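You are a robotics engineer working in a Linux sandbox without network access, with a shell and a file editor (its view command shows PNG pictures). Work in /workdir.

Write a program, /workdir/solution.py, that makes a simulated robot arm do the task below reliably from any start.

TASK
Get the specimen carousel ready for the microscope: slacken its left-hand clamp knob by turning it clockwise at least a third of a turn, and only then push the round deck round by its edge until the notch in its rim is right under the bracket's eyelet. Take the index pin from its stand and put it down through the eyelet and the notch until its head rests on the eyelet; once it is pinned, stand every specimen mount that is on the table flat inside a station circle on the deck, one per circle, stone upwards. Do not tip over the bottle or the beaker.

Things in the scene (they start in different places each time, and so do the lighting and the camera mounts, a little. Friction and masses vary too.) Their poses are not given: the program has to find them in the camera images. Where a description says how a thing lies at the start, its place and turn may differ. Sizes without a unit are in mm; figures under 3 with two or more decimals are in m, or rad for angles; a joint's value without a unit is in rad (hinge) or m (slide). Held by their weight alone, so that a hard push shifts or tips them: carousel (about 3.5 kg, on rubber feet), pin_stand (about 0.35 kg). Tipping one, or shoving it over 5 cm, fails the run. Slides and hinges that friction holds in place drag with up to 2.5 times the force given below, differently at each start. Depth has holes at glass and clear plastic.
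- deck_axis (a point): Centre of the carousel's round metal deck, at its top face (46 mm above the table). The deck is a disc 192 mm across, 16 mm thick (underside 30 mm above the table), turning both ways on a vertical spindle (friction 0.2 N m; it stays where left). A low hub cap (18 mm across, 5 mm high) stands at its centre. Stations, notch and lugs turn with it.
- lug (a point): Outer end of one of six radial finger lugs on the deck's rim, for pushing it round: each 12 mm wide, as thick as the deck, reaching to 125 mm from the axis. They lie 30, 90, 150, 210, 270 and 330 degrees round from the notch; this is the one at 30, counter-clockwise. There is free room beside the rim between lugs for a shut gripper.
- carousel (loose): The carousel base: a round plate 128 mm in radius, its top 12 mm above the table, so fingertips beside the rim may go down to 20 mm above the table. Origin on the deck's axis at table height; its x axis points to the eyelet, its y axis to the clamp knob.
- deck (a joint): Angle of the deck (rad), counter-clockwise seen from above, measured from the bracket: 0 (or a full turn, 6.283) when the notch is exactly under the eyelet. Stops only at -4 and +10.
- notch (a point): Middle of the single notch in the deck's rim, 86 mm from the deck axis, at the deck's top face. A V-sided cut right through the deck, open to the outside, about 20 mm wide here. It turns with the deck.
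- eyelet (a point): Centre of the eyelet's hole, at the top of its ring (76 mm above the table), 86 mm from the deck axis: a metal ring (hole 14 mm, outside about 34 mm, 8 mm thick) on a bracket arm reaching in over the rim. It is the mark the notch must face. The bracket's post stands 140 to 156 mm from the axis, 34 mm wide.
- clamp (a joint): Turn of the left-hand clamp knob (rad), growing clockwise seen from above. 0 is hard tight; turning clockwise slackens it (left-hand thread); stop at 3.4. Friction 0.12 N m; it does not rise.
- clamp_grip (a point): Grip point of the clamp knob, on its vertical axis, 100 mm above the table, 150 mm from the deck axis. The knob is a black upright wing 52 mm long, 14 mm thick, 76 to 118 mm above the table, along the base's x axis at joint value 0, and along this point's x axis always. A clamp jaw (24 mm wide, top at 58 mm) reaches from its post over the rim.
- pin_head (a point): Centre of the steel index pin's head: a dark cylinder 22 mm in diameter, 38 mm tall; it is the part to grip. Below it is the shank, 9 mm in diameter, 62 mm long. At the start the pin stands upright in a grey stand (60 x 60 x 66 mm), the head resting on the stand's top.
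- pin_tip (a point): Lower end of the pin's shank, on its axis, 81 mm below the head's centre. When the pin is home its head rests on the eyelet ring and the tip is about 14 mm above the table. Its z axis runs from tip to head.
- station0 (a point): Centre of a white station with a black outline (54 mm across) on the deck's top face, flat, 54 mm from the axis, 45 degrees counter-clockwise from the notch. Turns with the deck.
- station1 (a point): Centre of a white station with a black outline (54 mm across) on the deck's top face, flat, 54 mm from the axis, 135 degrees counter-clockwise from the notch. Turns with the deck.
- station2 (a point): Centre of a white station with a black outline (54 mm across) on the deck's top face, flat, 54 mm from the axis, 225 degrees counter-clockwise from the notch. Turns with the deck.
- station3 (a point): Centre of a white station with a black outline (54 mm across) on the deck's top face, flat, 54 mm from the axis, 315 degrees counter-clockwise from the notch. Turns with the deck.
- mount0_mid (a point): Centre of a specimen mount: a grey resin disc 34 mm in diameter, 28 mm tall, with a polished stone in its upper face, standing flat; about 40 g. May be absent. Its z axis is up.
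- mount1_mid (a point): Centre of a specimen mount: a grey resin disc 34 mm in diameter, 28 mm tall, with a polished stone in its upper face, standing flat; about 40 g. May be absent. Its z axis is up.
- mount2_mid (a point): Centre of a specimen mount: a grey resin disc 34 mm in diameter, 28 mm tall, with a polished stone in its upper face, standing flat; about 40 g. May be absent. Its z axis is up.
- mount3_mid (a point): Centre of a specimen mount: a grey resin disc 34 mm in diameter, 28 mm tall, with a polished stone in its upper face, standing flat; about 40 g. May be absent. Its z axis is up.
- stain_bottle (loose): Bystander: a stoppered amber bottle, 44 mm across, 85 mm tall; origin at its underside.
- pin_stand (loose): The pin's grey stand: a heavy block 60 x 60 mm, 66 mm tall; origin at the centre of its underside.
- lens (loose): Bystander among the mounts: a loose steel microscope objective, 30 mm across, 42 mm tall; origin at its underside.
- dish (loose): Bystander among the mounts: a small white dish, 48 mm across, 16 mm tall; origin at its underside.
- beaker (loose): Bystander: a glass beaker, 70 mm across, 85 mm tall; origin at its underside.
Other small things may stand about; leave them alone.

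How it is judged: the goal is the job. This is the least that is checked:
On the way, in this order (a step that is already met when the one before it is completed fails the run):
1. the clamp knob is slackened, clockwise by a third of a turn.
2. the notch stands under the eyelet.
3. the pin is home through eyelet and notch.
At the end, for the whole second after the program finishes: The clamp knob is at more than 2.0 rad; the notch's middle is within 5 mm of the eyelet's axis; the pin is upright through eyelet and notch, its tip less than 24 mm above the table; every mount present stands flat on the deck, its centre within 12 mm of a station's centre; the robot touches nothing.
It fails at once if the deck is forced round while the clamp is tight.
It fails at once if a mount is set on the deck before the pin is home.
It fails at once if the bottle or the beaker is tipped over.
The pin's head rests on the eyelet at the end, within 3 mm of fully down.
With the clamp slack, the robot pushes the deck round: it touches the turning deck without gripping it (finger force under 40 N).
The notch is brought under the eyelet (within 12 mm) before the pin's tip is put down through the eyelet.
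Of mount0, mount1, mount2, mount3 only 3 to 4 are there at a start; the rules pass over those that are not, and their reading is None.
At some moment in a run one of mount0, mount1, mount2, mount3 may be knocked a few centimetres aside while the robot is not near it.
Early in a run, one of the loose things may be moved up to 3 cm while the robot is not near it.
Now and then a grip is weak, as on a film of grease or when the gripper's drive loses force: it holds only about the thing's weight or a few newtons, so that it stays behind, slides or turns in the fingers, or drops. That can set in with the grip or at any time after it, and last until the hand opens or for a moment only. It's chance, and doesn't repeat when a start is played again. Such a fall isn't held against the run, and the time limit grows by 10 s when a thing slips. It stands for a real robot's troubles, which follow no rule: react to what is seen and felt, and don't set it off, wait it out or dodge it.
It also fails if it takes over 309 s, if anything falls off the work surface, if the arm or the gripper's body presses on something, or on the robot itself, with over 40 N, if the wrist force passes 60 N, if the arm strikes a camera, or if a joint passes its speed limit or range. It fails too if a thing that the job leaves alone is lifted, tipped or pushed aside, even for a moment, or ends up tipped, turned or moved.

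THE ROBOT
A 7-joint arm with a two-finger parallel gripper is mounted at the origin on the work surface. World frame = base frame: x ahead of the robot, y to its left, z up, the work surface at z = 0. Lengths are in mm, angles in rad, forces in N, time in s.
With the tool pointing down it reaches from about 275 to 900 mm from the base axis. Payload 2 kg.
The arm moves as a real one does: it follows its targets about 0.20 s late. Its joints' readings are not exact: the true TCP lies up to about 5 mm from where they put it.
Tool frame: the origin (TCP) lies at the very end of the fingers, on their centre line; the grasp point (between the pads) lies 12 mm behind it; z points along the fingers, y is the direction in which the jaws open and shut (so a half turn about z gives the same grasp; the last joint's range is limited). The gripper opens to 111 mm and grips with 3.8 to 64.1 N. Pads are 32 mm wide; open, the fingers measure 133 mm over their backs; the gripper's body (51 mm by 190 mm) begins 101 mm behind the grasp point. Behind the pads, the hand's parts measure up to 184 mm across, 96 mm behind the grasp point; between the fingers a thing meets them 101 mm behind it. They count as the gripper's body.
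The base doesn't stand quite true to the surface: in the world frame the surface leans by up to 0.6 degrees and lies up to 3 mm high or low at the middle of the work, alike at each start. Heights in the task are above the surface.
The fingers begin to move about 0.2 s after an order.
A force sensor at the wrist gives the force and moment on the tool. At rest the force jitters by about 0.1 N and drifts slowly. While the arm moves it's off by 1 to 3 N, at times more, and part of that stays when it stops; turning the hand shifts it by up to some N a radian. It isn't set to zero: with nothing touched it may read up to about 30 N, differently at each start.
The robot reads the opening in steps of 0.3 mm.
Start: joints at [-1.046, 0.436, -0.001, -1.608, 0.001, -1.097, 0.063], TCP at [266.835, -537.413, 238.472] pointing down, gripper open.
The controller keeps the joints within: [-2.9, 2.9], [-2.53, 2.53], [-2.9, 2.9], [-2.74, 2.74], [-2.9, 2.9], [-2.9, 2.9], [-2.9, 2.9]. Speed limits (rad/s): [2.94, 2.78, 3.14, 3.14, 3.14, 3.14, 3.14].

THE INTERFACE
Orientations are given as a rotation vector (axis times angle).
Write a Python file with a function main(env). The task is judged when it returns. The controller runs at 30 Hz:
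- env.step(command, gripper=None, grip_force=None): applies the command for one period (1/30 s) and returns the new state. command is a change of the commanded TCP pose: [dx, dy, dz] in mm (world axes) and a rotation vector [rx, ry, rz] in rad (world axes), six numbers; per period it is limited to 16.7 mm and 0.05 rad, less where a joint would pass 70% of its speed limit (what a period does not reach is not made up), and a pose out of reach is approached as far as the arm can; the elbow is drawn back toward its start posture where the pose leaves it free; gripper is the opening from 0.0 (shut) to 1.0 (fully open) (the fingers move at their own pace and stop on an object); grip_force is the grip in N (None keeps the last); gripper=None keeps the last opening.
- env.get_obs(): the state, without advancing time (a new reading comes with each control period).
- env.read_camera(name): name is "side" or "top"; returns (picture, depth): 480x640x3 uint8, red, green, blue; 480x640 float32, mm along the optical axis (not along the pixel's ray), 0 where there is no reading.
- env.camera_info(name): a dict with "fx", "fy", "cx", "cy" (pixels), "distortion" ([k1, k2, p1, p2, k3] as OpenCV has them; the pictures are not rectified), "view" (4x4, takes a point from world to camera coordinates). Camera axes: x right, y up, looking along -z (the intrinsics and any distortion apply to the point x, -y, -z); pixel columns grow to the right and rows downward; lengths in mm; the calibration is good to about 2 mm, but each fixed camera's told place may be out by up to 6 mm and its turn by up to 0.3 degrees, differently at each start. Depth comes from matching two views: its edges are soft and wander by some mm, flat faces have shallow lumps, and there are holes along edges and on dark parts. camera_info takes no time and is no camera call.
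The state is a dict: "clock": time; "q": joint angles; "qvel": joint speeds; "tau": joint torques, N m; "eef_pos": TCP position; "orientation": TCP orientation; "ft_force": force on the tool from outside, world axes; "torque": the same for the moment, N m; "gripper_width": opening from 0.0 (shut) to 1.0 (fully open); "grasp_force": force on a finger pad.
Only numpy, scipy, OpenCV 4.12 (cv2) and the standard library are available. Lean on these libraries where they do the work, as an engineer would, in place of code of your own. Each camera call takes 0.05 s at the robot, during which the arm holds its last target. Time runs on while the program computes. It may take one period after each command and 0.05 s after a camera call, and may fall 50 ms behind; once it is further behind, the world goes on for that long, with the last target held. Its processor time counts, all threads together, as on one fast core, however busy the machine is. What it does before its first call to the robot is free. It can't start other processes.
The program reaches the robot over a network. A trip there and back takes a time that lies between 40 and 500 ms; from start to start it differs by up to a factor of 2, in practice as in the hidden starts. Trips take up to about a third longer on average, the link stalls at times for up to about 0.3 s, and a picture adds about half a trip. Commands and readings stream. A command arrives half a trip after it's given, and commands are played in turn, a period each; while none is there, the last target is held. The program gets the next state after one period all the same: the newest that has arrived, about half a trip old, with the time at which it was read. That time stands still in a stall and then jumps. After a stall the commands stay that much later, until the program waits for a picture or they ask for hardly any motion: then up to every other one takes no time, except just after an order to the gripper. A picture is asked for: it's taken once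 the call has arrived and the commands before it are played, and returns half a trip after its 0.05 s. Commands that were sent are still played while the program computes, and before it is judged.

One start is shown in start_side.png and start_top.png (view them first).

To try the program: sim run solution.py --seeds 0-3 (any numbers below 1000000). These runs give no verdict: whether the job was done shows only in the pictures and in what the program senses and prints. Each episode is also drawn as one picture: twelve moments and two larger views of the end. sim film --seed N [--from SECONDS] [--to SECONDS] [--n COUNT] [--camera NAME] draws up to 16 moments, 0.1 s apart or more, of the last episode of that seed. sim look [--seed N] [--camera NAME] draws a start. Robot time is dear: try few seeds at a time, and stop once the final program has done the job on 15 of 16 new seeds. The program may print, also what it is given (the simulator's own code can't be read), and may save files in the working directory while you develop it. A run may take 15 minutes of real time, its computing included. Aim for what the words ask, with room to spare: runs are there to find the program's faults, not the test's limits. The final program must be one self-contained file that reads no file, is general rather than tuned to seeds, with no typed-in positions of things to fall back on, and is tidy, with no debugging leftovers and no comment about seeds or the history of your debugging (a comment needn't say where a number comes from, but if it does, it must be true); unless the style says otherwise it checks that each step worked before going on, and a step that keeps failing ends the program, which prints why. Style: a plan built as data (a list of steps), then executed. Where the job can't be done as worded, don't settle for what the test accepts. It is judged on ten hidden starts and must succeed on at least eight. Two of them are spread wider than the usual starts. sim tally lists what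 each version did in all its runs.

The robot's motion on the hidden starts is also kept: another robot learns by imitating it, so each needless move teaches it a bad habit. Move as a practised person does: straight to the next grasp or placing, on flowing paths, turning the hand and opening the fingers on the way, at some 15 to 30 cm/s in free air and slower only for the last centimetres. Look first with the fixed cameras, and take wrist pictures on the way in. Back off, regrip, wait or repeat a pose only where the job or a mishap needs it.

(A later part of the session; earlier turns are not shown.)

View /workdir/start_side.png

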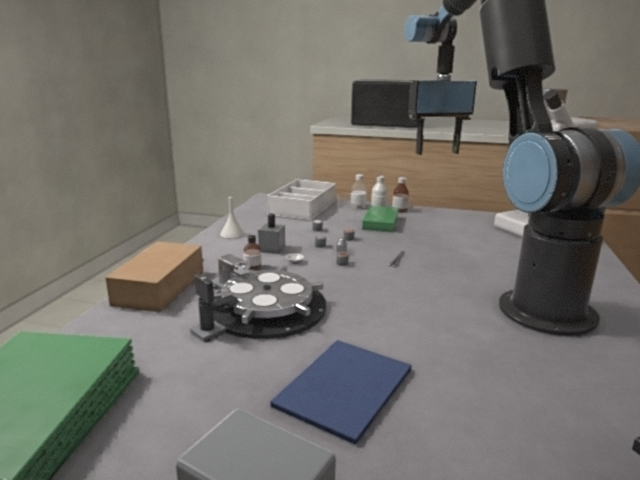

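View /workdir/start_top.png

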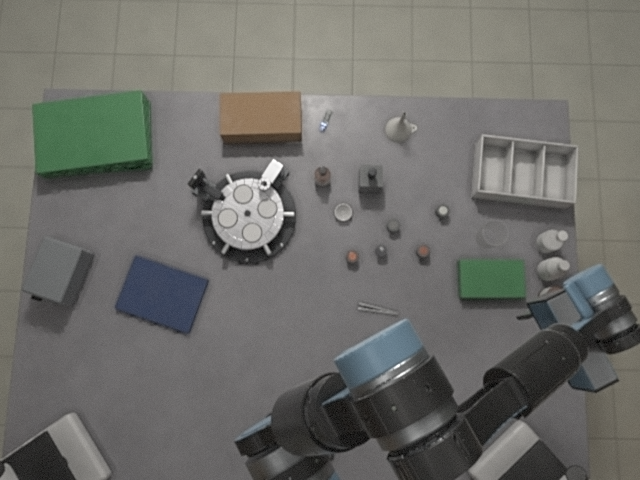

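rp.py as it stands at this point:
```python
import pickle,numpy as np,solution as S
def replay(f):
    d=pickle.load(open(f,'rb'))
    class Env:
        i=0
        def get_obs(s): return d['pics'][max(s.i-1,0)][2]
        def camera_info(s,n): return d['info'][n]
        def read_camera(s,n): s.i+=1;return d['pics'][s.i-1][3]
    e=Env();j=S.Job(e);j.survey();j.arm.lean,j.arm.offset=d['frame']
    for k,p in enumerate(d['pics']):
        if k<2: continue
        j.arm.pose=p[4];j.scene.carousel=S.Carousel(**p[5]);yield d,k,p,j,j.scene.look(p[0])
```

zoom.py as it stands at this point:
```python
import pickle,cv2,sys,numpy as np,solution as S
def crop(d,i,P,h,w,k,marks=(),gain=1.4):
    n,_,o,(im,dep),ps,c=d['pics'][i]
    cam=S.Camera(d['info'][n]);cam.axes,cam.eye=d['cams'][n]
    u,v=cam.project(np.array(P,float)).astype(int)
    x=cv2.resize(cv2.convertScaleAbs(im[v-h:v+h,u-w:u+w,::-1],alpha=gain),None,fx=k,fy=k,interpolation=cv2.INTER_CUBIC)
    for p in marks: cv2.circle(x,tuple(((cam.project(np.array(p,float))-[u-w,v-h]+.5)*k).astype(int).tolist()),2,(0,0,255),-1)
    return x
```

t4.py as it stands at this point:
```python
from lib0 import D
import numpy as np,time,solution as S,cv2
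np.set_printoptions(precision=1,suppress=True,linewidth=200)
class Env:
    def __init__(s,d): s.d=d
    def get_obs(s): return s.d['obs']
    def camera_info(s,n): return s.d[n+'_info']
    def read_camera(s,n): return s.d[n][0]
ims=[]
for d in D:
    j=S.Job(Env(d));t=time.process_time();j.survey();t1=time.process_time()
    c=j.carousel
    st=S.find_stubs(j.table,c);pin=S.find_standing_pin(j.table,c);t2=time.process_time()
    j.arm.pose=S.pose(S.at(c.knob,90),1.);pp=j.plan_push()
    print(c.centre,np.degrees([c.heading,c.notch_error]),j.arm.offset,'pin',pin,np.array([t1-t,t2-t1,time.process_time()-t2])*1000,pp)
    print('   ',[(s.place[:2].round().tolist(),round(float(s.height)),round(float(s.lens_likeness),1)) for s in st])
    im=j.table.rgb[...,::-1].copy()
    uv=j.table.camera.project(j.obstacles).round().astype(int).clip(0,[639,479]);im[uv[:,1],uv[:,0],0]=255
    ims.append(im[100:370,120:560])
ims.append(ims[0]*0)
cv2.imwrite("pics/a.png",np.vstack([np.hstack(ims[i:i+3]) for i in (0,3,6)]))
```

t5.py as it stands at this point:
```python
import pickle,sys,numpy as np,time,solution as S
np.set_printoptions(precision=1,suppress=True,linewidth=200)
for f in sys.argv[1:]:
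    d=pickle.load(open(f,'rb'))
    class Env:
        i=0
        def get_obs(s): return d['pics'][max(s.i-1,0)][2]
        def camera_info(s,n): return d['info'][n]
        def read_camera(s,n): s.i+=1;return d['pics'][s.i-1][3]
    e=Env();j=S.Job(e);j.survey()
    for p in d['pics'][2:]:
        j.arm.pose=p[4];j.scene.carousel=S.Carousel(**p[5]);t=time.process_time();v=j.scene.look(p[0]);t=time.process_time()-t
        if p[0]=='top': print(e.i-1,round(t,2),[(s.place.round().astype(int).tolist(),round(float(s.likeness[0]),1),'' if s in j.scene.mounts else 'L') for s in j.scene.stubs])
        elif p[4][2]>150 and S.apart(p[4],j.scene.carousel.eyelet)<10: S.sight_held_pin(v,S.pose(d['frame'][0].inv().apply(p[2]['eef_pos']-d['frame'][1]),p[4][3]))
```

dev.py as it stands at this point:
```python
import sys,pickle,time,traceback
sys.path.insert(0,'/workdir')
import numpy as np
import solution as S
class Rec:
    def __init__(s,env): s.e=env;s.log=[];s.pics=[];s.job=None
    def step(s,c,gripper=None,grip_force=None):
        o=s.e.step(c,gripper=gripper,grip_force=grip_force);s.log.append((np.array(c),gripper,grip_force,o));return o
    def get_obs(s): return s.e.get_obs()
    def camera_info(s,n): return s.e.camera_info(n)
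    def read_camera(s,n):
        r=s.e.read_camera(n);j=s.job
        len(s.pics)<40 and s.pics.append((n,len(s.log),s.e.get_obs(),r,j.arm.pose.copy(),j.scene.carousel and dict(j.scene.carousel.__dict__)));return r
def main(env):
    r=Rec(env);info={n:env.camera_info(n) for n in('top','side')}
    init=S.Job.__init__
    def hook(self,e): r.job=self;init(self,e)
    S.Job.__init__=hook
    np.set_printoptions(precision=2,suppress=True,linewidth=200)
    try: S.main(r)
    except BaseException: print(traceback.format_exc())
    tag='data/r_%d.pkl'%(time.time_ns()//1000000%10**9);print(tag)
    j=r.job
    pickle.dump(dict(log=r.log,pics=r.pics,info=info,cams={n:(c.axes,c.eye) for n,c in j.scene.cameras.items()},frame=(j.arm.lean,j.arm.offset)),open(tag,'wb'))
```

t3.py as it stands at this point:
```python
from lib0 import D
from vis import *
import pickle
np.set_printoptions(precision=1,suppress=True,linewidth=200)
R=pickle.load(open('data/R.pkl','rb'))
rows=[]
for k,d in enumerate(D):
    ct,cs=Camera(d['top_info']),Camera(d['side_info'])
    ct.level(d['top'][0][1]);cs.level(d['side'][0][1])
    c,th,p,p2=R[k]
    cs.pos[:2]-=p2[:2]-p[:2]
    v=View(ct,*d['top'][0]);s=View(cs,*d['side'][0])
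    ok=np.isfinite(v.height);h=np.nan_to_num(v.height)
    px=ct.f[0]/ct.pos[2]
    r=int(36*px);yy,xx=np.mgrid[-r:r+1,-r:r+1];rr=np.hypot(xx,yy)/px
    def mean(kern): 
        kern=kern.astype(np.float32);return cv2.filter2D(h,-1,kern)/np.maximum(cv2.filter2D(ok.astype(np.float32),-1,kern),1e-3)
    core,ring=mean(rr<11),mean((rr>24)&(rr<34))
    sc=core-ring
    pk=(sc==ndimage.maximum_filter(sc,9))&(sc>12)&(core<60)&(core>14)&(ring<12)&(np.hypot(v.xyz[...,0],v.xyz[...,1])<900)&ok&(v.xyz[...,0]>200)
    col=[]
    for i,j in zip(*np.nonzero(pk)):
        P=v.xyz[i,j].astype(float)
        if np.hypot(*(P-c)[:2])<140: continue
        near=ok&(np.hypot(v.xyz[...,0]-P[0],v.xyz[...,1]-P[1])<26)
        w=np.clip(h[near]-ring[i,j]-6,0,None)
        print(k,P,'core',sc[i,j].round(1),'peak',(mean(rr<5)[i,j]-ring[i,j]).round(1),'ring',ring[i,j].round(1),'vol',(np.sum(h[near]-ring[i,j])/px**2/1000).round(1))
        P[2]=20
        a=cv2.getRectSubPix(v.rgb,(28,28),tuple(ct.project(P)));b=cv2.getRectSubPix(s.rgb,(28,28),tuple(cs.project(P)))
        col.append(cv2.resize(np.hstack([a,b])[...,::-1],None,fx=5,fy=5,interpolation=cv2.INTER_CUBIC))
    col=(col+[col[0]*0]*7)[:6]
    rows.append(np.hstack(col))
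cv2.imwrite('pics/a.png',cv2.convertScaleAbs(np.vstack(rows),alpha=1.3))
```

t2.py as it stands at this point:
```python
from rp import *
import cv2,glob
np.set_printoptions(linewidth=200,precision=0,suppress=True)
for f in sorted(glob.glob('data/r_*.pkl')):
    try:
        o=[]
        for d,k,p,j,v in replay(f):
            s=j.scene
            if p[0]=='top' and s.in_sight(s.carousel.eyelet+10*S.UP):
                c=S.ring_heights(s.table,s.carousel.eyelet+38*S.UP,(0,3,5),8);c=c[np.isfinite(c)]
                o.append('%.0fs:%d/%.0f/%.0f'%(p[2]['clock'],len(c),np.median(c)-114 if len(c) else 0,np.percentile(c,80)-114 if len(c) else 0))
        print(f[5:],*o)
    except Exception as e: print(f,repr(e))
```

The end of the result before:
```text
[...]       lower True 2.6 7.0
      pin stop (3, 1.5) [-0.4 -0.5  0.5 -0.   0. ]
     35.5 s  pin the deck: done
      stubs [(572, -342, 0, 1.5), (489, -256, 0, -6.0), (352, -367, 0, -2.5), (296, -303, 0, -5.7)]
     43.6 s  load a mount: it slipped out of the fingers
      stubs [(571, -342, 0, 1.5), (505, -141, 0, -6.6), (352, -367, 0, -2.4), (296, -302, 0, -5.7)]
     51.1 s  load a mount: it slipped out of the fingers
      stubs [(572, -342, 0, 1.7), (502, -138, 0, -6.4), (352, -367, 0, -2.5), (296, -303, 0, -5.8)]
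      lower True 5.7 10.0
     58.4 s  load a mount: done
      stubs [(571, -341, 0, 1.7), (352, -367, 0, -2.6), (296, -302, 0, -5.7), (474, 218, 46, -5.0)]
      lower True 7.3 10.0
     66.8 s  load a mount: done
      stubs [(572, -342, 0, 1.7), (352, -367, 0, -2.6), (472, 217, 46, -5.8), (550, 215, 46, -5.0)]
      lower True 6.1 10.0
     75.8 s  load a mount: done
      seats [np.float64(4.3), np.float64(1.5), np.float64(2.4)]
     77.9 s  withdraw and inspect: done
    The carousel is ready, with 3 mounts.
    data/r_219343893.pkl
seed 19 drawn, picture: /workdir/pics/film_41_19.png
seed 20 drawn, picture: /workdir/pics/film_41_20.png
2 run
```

```bash
cd /workdir && rm data/r_219422044.pkl data/r_219343893.pkl; sed -i 's/len(s.pics)<40/len(s.pics)<26/' dev.py && sim run dev.py --seeds 20 | cut -c1-200; sim film --seed 18 --from 22 --to 64 --n 16 --camera side
```

```text
seed 20: ran (75.9 s, 0.39 s of it while the program computed)
  peaks (forces smoothed over 0.04 s; joint_speed as a share of its limit): {'wrist_N': 27.4, 'joint_speed': 0.5}
  printed:
      0.5 s  survey the table: done
      calib [1.04 6.41] 0.07 2.417306926245124
      9.3 s  slacken the clamp: done
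      push -157.68992709171434 (-1, np.float64(2.6179938779914944), np.int64(-3))
      notch top 0.66 0.7232142857142857 [-0.09  0.13  0.  ]
     14.7 s  push the notch under the eyelet: done
     22.3 s  pin the deck: it slipped out of the fingers
      finger 1.6 half 13.9 higher -0.6 q 1.00 0.75
      head u 0.7 z -19.6 score 1.49 tilt 0.0 best 1.5 ev 0.214 0.213
      lower True 68.3 7.0
      pin stop (0, 0) [ 0.5  0.2 62.3  0.   0. ]
      head u -0.2 z -13.3 score 1.60 tilt 0.0 best -1.5 ev 0.217 0.213
      lower True 67.7 6.9
      pin stop (0, 3) [ 1.  -0.1 61.7 -0.   0. ]
      head u -0.8 z -12.2 score 1.57 tilt -6.0 best -6.0 ev 0.220 0.144
      head u -0.6 z -13.0 score 1.60 tilt 0.0 best 3.0 ev 0.215 0.191
      lower True 67.1 7.0
      pin stop (0, -3) [ 1.4 -0.7 61.1 -0.   0. ]
      head u -2.5 z -8.3 score 1.36 tilt 0.0 best 2.0 ev 0.158 0.151
      lower True 63.2 7.0
      pin stop (0, 5.5) [ 1.2 -0.3 61.6 -0.   0. ]
      head u -0.9 z -6.9 score 1.25 tilt 0.0 best -4.5 ev 0.220 0.183
      lower True 62.1 7.0
      pin stop (0, -5.5) [ 1.1 -0.2 61.9 -0.   0. ]
      head u -3.7 z -10.0 score 1.24 tilt 0.0 best -5.0 ev 0.215 0.147
      lower True 59.9 7.0
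      pin stop (3, 1.5) [ 1.7  0.4 56.5  0.   0. ]
      head u -3.9 z -10.0 score 0.82 tilt -10.0 best -10.0 ev 0.218 0.082
      head u -4.6 z -6.5 score 1.35 tilt 0.0 best 3.0 ev 0.210 0.179
      lower False 1.0 7.0
      pin stop (-3, 1.5) [ 0.1 -0.1  3.9 -0.   0. ]
      head u -5.3 z -8.9 score 0.83 tilt 0.0 best -47.5 ev 0.111 0.081
     47.5 s  pin the deck: done
      stubs [(572, -343, 0, 1.6), (489, -256, 0, -5.8), (352, -367, 0, -2.5), (296, -302, 0, -5.8)]
      lower True 6.3 10.0
     55.1 s  load a mount: done
      stubs [(573, -341, 0, 1.6), (352, -367, 0, -2.6), (296, -302, 0, -5.9), (550, 215, 46, -5.0)]
      lower True 6.6 10.0
     63.8 s  load a mount: done
      stubs [(572, -340, 0, 1.6), (352, -367, 0, -2.5), (548, 214, 46, -5.4), (474, 218, 46, -5.0)]
      lower True 6.1 10.0
     72.3 s  load a mount: done
      seats [np.float64(1.2), np.float64(3.2), np.float64(4.2)]
     74.4 s  withdraw and inspect: done
    The carousel is ready, with 3 mounts.
    data/r_219548918.pkl
seed 20 drawn, picture: /workdir/pics/film_42_20.png
1 run
picture: /workdir/pics/part_5_18.png
```

```bash
cd /workdir && cat > t3.py <<'E'
from rp import *
from zoom import crop
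import cv2
np.set_printoptions(linewidth=200,precision=2,suppress=True)
ims=[]
for d,k,p,j,v in replay('data/r_219548918.pkl'):
    c=j.scene.carousel
    print(k,p[0],round(p[2]['clock'],1),p[4],j.arm.measured[:3]-c.eyelet,c.eyelet,np.degrees(c.heading).round(1))
    if p[0]=='side' and len(ims)<8:
        ims.append(crop(d,k,c.eyelet+40*S.UP,45,30,7,[c.eyelet,c.eyelet+S.polar(17,j.arm.pose[3]),c.eyelet-S.polar(17,j.arm.pose[3])]))
c=S.Carousel(**d['pics'][2][5])
t=[crop(d,k,c.eyelet,45,30,7,[c.eyelet]) for k in (0,1,2,3)]
cv2.imwrite('pics/a.png',np.vstack([np.hstack(t),np.hstack(ims[:4]),np.hstack(ims[4:8])]))
E
python t3.py
```

View /workdir/pics/a.png

```text
2 top 5.3 [518.37 330.59  90.     2.97   0.  ] [-79.24 146.19  16.91] [596.81 176.51  76.  ] -2.8
3 top 9.1 [519.76 335.13  90.     0.52   0.  ] [-78.03 152.11  11.53] [596.73 176.55  76.  ] -2.8
4 top 14.7 [401.45 223.05  31.    -2.14   0.  ] [-195.35   48.63  -47.  ] [596.7  174.21  76.  ] -2.9
5 top 22.3 [518.35 328.35 175.    -0.4    0.  ] [-77.42 152.63  98.03] [596.7  174.21  76.  ] -2.9
6 side 29.6 [596.7  174.21 180.     0.4    0.  ] [  0.01  -0.16 101.81] [596.7  174.21  76.  ] -2.9
7 side 31.7 [596.02 173.93 171.63   0.4    0.  ] [-0.61 -0.43 96.48] [596.7  174.21  76.  ] -2.9
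8 side 33.7 [595.73 177.06 165.33   0.4    0.  ] [-1.    2.7  89.96] [596.7  174.21  76.  ] -2.9
9 side 34.9 [596.29 174.04 170.21   0.4   -0.1 ] [-0.38 -0.25 94.91] [596.7  174.21  76.  ] -2.9
10 side 37.2 [598.43 171.69 165.02   0.4   -0.1 ] [ 1.72 -2.62 89.64] [596.7  174.21  76.  ] -2.9
11 side 39.1 [596.83 180.25 160.3    0.4   -0.1 ] [ 0.06  5.85 84.67] [596.7  174.21  76.  ] -2.9
12 side 41.0 [599.66 169.5  158.87   0.4   -0.1 ] [ 2.82 -4.84 83.17] [596.7  174.21  76.  ] -2.9
13 side 43.3 [602.28 178.21 162.     0.4   -0.1 ] [ 5.39  4.23 86.23] [596.7  174.21  76.  ] -2.9
14 side 44.5 [598.62 175.03 168.52   0.4   -0.28] [ 1.85  0.73 93.54] [596.7  174.21  76.  ] -2.9
15 side 47.0 [597.55 176.21  86.4    0.4   -0.28] [ 1.05  2.04 10.36] [596.7  174.21  76.  ] -2.9
16 top 47.3 [597.55 176.21  86.4    0.4   -0.28] [ 0.48  1.81 10.32] [596.7  174.21  76.  ] -2.9
17 side 50.0 [ 488.96 -255.98   54.      0.4     0.  ] [-107.75 -428.53  -15.99] [596.7  174.21  76.  ] -2.9
18 top 51.1 [ 488.96 -255.98   12.      0.4     0.  ] [-107.72 -430.45  -63.14] [596.7  174.21  76.  ] -2.9
19 top 55.0 [550.44 215.22  60.5    0.27   0.  ] [-45.43  40.96 -17.15] [596.7  174.21  76.  ] -2.9
20 side 58.3 [ 296.03 -302.42   54.      0.27    0.  ] [-301.72 -474.88  -16.  ] [596.7  174.21  76.  ] -2.9
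21 top 59.3 [ 296.03 -302.42   12.      0.27    0.  ] [-300.64 -476.9   -63.09] [596.7  174.21  76.  ] -2.9
22 side 62.3 [474.13 218.18 100.     0.27   0.  ] [-124.87   39.99   28.16] [596.7  174.21  76.  ] -2.9
23 top 63.7 [474.13 218.18  61.13   0.27   0.  ] [-121.79   44.    -17.02] [596.7  174.21  76.  ] -2.9
24 side 66.9 [ 351.75 -367.09   54.     -0.38    0.  ] [-246.68 -538.28  -17.05] [596.7  174.21  76.  ] -2.9
25 top 67.9 [ 351.75 -367.09   12.     -0.38    0.  ] [-245.08 -541.28  -63.51] [596.7  174.21  76.  ] -2.9
```

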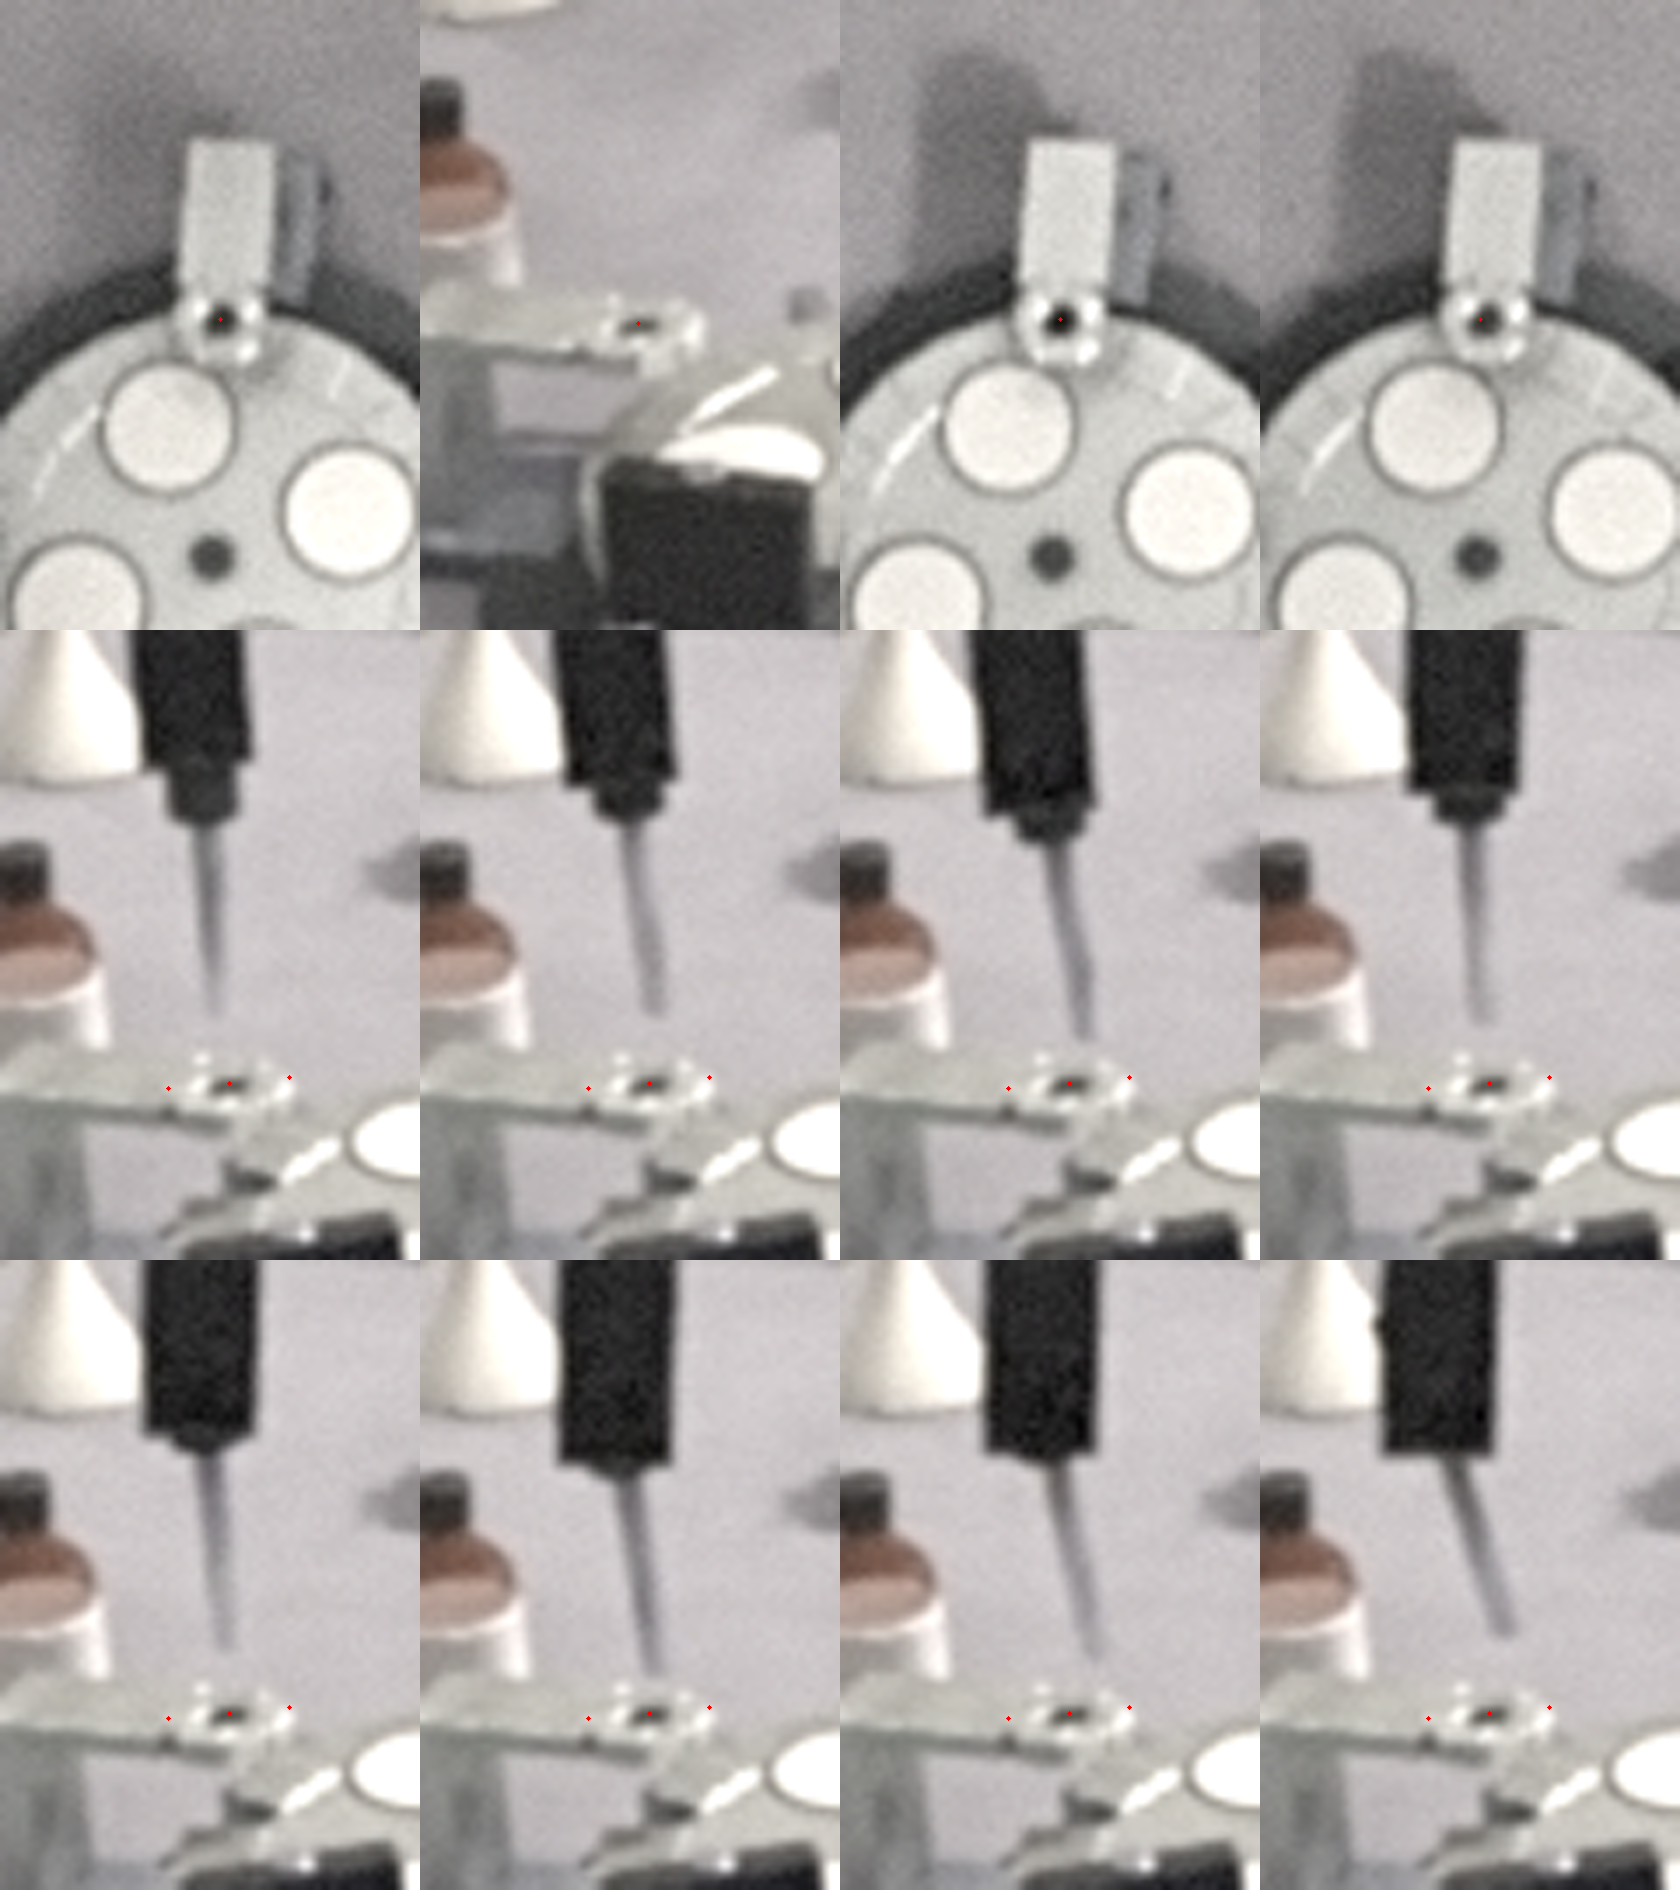

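```bash
cd /workdir && cat > t4.py <<'E'
from rp import *
from zoom import crop
import cv2,glob,io,contextlib
np.set_printoptions(linewidth=200,precision=2,suppress=True)
ims=[]
def refine(side,hand,und,tilt0):
    along=S.polar(1.0,hand[3])
    tilts=(tilt0+np.radians(np.arange(-8,8.01,.25)))[:,None,None];sh=np.arange(-2.5,2.51,.25)[:,None];down=np.arange(8.,54,1.5)
    def sk(a): return und+(sh+a+down*np.sin(tilts))[...,None]*along-(down*np.cos(tilts)+0*sh)[...,None]*S.UP
    T={a:side.tone_at(sk(a)) for a in(-6.5,-2.5,2.5,6.5)}
    L=np.linalg.norm(T[-6.5]-T[-2.5],axis=-1);R=np.linalg.norm(T[6.5]-T[2.5],axis=-1)
    out=[]
    for ev in (np.sqrt(np.minimum(L,R)+.01).mean(-1),(np.sqrt(L+.01)+np.sqrt(R+.01)).mean(-1)/2,((L+.01)*(R+.01))**.25):
        if ev.ndim==3: ev=ev.mean(-1)
        i,j=np.unravel_index(ev.argmax(),ev.shape)
        out.append((sh[j,0],np.degrees(tilts[i,0,0]),sh[j,0]+62*np.sin(tilts[i,0,0])))
    return out
for f in sorted(glob.glob('data/r_*.pkl')):
    try:
        for d,k,p,j,v in replay(f):
            c=j.scene.carousel
            if p[0]=='side' and S.apart(p[4],c.eyelet)<8 and p[4][2]>150:
                h=j.arm.measured
                with contextlib.redirect_stdout(io.StringIO()) as o: r=S.sight_held_pin(v,h)
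                if r is None: continue
                R=refine(v,h,*r)
                print(len(ims),f[7:-4],k,o.getvalue().strip()[:52],*[np.array(x) for x in R])
                a=S.polar(1.0,h[3]);s,t,_=R[2];t=np.radians(t)
                ims.append(crop(d,k,r[0]-25*S.UP,28,14,6,[r[0]+(s+x*np.sin(t))*a-x*np.cos(t)*S.UP for x in (0,30,62)]))
    except TypeError as e: pass
ims+=[ims[0]*0]*(-len(ims)%10)
cv2.imwrite('pics/a.png',np.vstack([np.hstack(ims[i:i+10]) for i in range(0,len(ims),10)]))
E
python t4.py
```

View /workdir/pics/a.png

```text
0 216364680 6 head u 4.2 z -15.7 score 1.03 tilt 0.0 best -4.0 ev  [-0.25 -1.75 -2.14] [-0.75 -0.25 -1.02] [-0.75 -0.25 -1.02]
1 216369253 5 head u -1.5 z -16.3 score 1.31 tilt 0.0 best 2.0 ev  [0.25 0.75 1.06] [-0.75  2.25  1.68] [-0.5   2.    1.66]
2 216371465 6 head u -1.5 z -21.6 score 1.60 tilt 0.0 best 1.5 ev  [ 1.75 -4.25 -2.84] [ 1.5  -4.   -2.82] [ 1.5  -4.   -2.82]
3 216596100 5 head u -1.6 z -17.8 score 1.45 tilt 0.0 best -2.0 ev [ 0.25 -1.25 -1.1 ] [-0.25  0.   -0.25] [-0.25 -0.25 -0.52]
4 216936705 5 head u -2.8 z -18.2 score 1.12 tilt 0.0 best -0.5 ev [ 2.5  -4.   -1.82] [-1.5   1.   -0.42] [-1.5   1.   -0.42]
5 217650214 8 head u -27.9 z -22.7 score 0.85 tilt -39.5 best -39. [ -0.75 -37.75 -38.71] [ -0.25 -38.25 -38.63] [ -0.5  -38.   -38.67]
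6 217729378 5 head u -2.6 z -18.5 score 1.06 tilt 0.0 best 0.0 ev  [ 2.5  -3.5  -1.29] [ 0.5  -1.25 -0.85] [ 1.75 -3.   -1.49]
7 218288431 5 head u -2.5 z -19.2 score 0.97 tilt 0.0 best 2.0 ev  [-0.25  0.75  0.56] [ 0.   -0.5  -0.54] [ 0.25 -0.75 -0.56]
8 218594583 5 head u -1.6 z -14.3 score 0.70 tilt 0.0 best 0.5 ev  [ 1.   -1.25 -0.35] [2.5  2.   4.66] [2.5  2.75 5.47]
9 218618961 5 head u -1.5 z -15.5 score 0.99 tilt 0.0 best 0.5 ev  [1.   1.25 2.35] [0.25 0.75 1.06] [0.25 0.75 1.06]
10 218636035 6 head u -2.9 z -18.2 score 1.60 tilt 0.0 best -1.5 ev [ 0.75 -0.5   0.21] [ 0.5  -0.75 -0.31] [ 0.5  -0.75 -0.31]
11 218645192 6 head u -0.8 z -15.7 score 1.11 tilt 0.0 best 0.0 ev  [ 0.75 -1.25 -0.6 ] [ 1.  -2.5 -1.7] [ 1.   -2.25 -1.43]
12 218730179 6 head u 0.2 z -19.8 score 1.60 tilt 0.0 best -1.5 ev  [ 0.   -0.25 -0.27] [-0.5   0.5   0.04] [-0.25  0.   -0.25]
13 218750153 7 head u 2.6 z -17.4 score 1.51 tilt 0.0 best -1.5 ev  [ 0.5  -0.25  0.23] [0.   0.25 0.27] [0.   0.25 0.27]
14 219167740 5 head u 3.7 z -17.1 score 1.60 tilt 0.0 best -2.5 ev  [ 0.25 -0.75 -0.56] [ 0.   -0.5  -0.54] [ 0.   -0.5  -0.54]
15 219170978 6 head u 2.2 z -16.5 score 1.53 tilt 0.0 best 0.0 ev 0 [ 0.25 -0.5  -0.29] [0.   0.5  0.54] [0.   0.5  0.54]
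16 219194194 6 head u -1.7 z -17.0 score 1.60 tilt 0.0 best 4.0 ev  [-0.75  0.5  -0.21] [-1.5   1.5   0.12] [-1.25  1.25  0.1 ]
17 219324095 5 head u -2.6 z -16.0 score 1.60 tilt 0.0 best -1.5 ev [0.25 0.5  0.79] [0.25 0.   0.25] [0.25 0.   0.25]
18 219548918 6 head u 0.7 z -19.6 score 1.49 tilt 0.0 best 1.5 ev 0 [0.25 1.   1.33] [-0.5   1.5   1.12] [-0.5   1.75  1.39]
19 219548918 7 head u -0.2 z -13.3 score 1.60 tilt 0.0 best -1.5 ev [ 1.5  -4.5  -3.36] [ 0.75 -3.75 -3.3 ] [ 1.   -4.   -3.32]
20 219548918 8 head u -0.8 z -12.2 score 1.57 tilt -6.0 best -6.0 e [ 0.   -5.5  -5.94] [-0.25 -5.25 -5.92] [-0.25 -5.25 -5.92]
21 219548918 9 head u -0.6 z -13.0 score 1.60 tilt 0.0 best 3.0 ev  [0.25 2.5  2.95] [-1.    3.5   2.79] [-0.25  2.5   2.45]
22 219548918 10 head u -2.5 z -8.3 score 1.36 tilt 0.0 best 2.0 ev 0 [1.75 0.   1.75] [ 1.75 -0.75  0.94] [ 1.75 -0.5   1.21]
23 219548918 11 head u -0.9 z -6.9 score 1.25 tilt 0.0 best -4.5 ev  [-0.5  -2.75 -3.47] [-0.5  -3.5  -4.29] [-0.5  -3.5  -4.29]
24 219548918 12 head u -3.7 z -10.0 score 1.24 tilt 0.0 best -5.0 ev [ 1.75 -7.   -5.81] [ 1.5  -7.25 -6.32] [ 1.5  -7.25 -6.32]
25 219548918 13 head u -3.9 z -10.0 score 0.82 tilt -10.0 best -10.0 [  1.25 -11.25 -10.85] [  1.25 -11.5  -11.11] [  1.25 -11.5  -11.11]
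26 219548918 14 head u -4.6 z -6.5 score 1.35 tilt 0.0 best 3.0 ev 0 [2.5  0.25 2.77] [ 2.5  -0.5   1.96] [ 2.5  -0.25  2.23]
```

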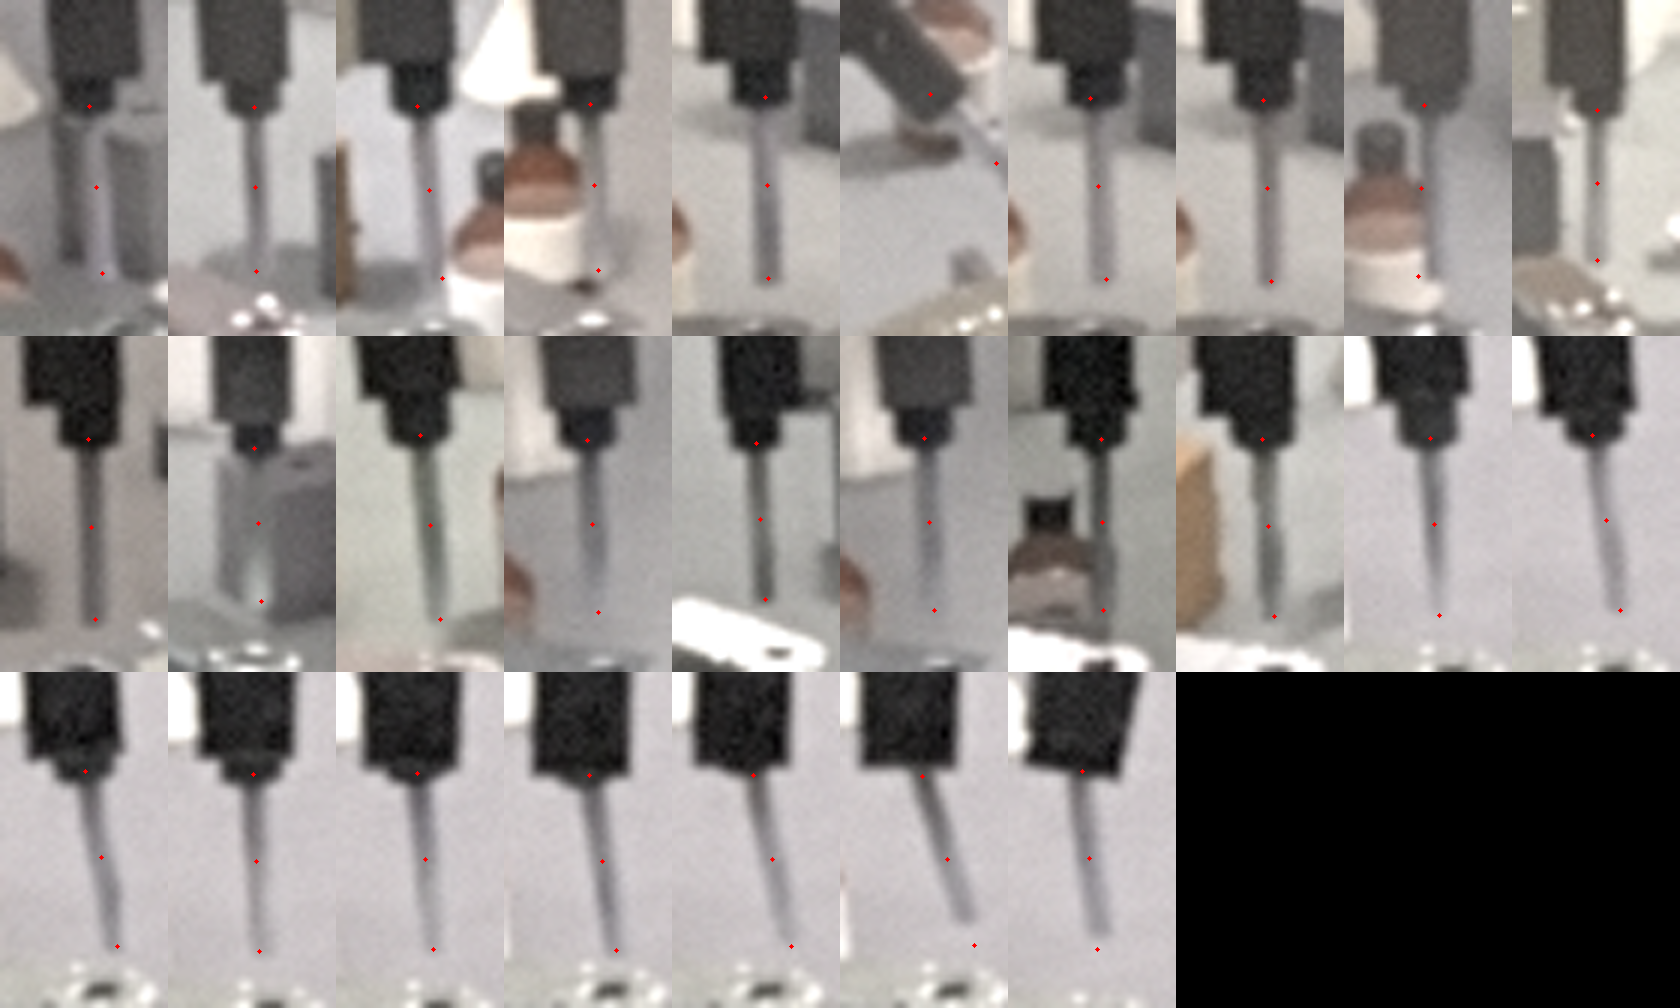

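```bash
cd /workdir && cat > t5.py <<'E'
import pickle,numpy as np
np.set_printoptions(linewidth=200,precision=2,suppress=True)
d=pickle.load(open('data/r_219548918.pkl','rb'))
z=0
for c,g,f,o in d['log']:
    z+=c[2]
    if 30.2<o['clock']<31.3 or 32.3<o['clock']<33.2: print(round(o['clock'],2),round(z+238.47,1),np.array(o['eef_pos']),np.array(o['ft_force']),np.array(o['torque']),round(o['grasp_force'],1))
E
python t5.py
```

```text
30.32 156.0 [602.6  181.24 165.97] [15.51 -4.27  2.23] [-0.1  -0.18  0.33] 6.9
30.36 154.5 [602.54 181.26 165.06] [15.49 -4.29  2.39] [-0.1  -0.18  0.32] 6.9
30.39 152.1 [602.52 181.23 164.31] [15.33 -4.5   2.61] [-0.11 -0.18  0.33] 6.9
30.43 149.5 [602.5  181.23 163.78] [15.19 -4.41  3.76] [-0.08 -0.15  0.32] 6.9
30.46 146.8 [602.68 181.28 163.62] [14.96 -4.03  7.53] [-0.   -0.13  0.32] 7.0
30.49 158.8 [602.95 181.38 163.54] [15.17 -4.02  8.56] [ 0.02 -0.12  0.32] 7.0
30.52 164.1 [603.23 181.51 163.44] [15.21 -3.94  9.57] [ 0.05 -0.11  0.31] 7.0
30.56 164.6 [603.63 181.66 163.34] [15.15 -3.44 12.06] [ 0.11 -0.1   0.32] 7.0
30.59 165.8 [604.07 181.67 163.22] [15.39 -3.3  15.01] [ 0.06 -0.13  0.32] 7.1
30.62 167.9 [604.45 181.72 163.01] [15.09 -3.33 18.01] [ 0.01 -0.18  0.32] 7.2
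30.65 170.8 [604.91 181.67 162.67] [15.72 -3.68 18.34] [-0.04 -0.23  0.32] 7.2
30.69 173.7 [605.5  181.65 162.06] [15.95 -3.99 18.99] [-0.04 -0.28  0.32] 7.2
30.73 175.8 [605.84 181.69 161.37] [15.7  -3.88 18.2 ] [-0.07 -0.31  0.33] 7.2
30.76 177.0 [606.08 181.72 160.33] [16.15 -3.74 17.92] [-0.09 -0.33  0.32] 7.2
30.79 177.5 [606.17 181.73 158.92] [16.62 -4.08 18.  ] [-0.12 -0.36  0.32] 7.2
30.82 177.5 [606.15 181.64 157.5 ] [16.8  -4.17 16.51] [-0.18 -0.43  0.33] 7.0
30.86 177.5 [605.62 181.4  156.59] [16.15 -4.51 16.07] [-0.24 -0.37  0.34] 7.0
30.89 177.5 [604.96 181.25 156.68] [16.42 -5.15 12.66] [-0.32 -0.38  0.34] 7.0
30.92 177.5 [604.22 181.05 156.97] [16.16 -5.11  5.77] [-0.27 -0.34  0.34] 6.9
30.96 177.5 [602.83 180.91 157.96] [15.05 -4.39  1.93] [-0.1  -0.14  0.32] 6.8
30.98 177.5 [602.05 180.82 158.69] [14.85 -4.04  1.51] [-0.09 -0.14  0.32] 6.8
31.02 177.5 [601.54 180.84 160.32] [15.27 -4.72  1.59] [-0.1  -0.15  0.32] 6.8
31.06 177.5 [601.38 180.84 163.02] [14.85 -4.29  1.76] [-0.09 -0.16  0.33] 6.8
31.08 177.5 [601.6  180.9  164.99] [15.4  -4.69  1.99] [-0.1  -0.17  0.33] 6.8
31.12 177.5 [602.   180.99 167.72] [15.49 -4.53  2.05] [-0.09 -0.18  0.33] 6.8
31.16 177.5 [602.57 181.17 170.96] [15.58 -4.41  2.38] [-0.09 -0.19  0.33] 6.8
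31.19 177.5 [602.97 181.28 173.12] [15.56 -4.29  2.88] [-0.09 -0.19  0.32] 6.8
31.22 177.5 [603.21 181.32 174.51] [15.77 -4.44  2.66] [-0.09 -0.19  0.33] 6.8
31.26 177.5 [603.33 181.32 176.03] [15.43 -4.51  2.58] [-0.09 -0.19  0.33] 6.8
31.28 177.5 [603.32 181.37 176.61] [15.51 -4.54  2.85] [-0.09 -0.18  0.33] 6.8
32.31 156.2 [602.22 184.32 164.  ] [15.49 -4.31  2.17] [-0.08 -0.18  0.33] 6.8
32.34 155.6 [602.08 184.34 162.6 ] [15.65 -4.57  1.82] [-0.09 -0.17  0.32] 6.8
32.37 155.0 [602.06 184.31 161.74] [15.52 -4.43  1.86] [-0.08 -0.17  0.33] 6.8
32.41 154.4 [602.04 184.32 160.52] [15.33 -4.14  2.6 ] [-0.1  -0.18  0.33] 6.8
32.43 153.8 [602.12 184.28 160.  ] [15.13 -4.48  2.42] [-0.09 -0.19  0.33] 6.8
32.46 153.2 [602.17 184.29 159.49] [15.13 -4.39  2.22] [-0.1  -0.17  0.33] 6.8
32.51 152.6 [602.29 184.22 158.7 ] [15.31 -4.35  2.6 ] [-0.1  -0.18  0.33] 6.8
32.53 152.0 [602.35 184.21 158.33] [15.53 -4.48  2.65] [-0.11 -0.18  0.32] 6.8
32.58 151.4 [602.43 184.22 157.73] [15.45 -4.37  2.55] [-0.1  -0.18  0.32] 6.8
32.61 150.8 [602.46 184.27 157.24] [15.3 -4.3  3.2] [-0.09 -0.18  0.32] 6.8
32.62 150.2 [602.54 184.26 157.02] [15.41 -4.13  5.94] [-0.05 -0.19  0.33] 6.8
32.67 149.5 [603.12 184.29 156.54] [16.05 -3.96 10.28] [-0.11 -0.33  0.34] 6.9
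32.69 157.0 [603.38 184.29 156.44] [16.32 -4.2  11.44] [-0.13 -0.36  0.33] 6.9
32.74 157.5 [603.99 184.27 156.06] [16.48 -4.3  14.26] [-0.21 -0.47  0.33] 7.0
32.77 158.4 [604.31 184.26 155.88] [16.9  -4.25 15.81] [-0.25 -0.52  0.34] 7.0
32.8 160.2 [604.75 184.19 155.69] [16.94 -4.37 16.66] [-0.25 -0.56  0.33] 7.0
32.84 162.6 [605.18 184.24 155.3 ] [17.17 -4.46 17.56] [-0.24 -0.61  0.34] 7.0
32.88 165.6 [605.51 184.22 155.  ] [17.56 -4.34 17.01] [-0.24 -0.66  0.34] 7.0
32.89 168.0 [605.61 184.27 154.77] [17.61 -4.59 16.79] [-0.23 -0.66  0.33] 7.0
32.94 169.8 [605.52 184.23 154.58] [17.47 -4.35 15.95] [-0.23 -0.66  0.34] 7.0
32.98 170.7 [605.22 184.2  154.67] [17.31 -4.89 13.27] [-0.29 -0.64  0.34] 7.0
33.01 171.2 [604.67 184.06 155.01] [17.2  -5.26  9.69] [-0.39 -0.57  0.35] 7.0
33.04 171.2 [603.88 183.85 155.38] [16.25 -5.03  6.13] [-0.27 -0.45  0.34] 7.0
33.08 171.2 [602.92 183.82 156.01] [15.65 -4.29  2.2 ] [-0.13 -0.25  0.33] 6.9
33.09 171.2 [602.36 183.85 156.43] [14.74 -4.47  1.98] [-0.11 -0.13  0.33] 6.9
33.13 171.2 [601.27 183.87 157.98] [14.74 -4.37  1.89] [-0.11 -0.14  0.33] 6.9
33.17 171.2 [601.01 183.86 160.29] [14.98 -4.69  2.08] [-0.1  -0.15  0.33] 6.9
```

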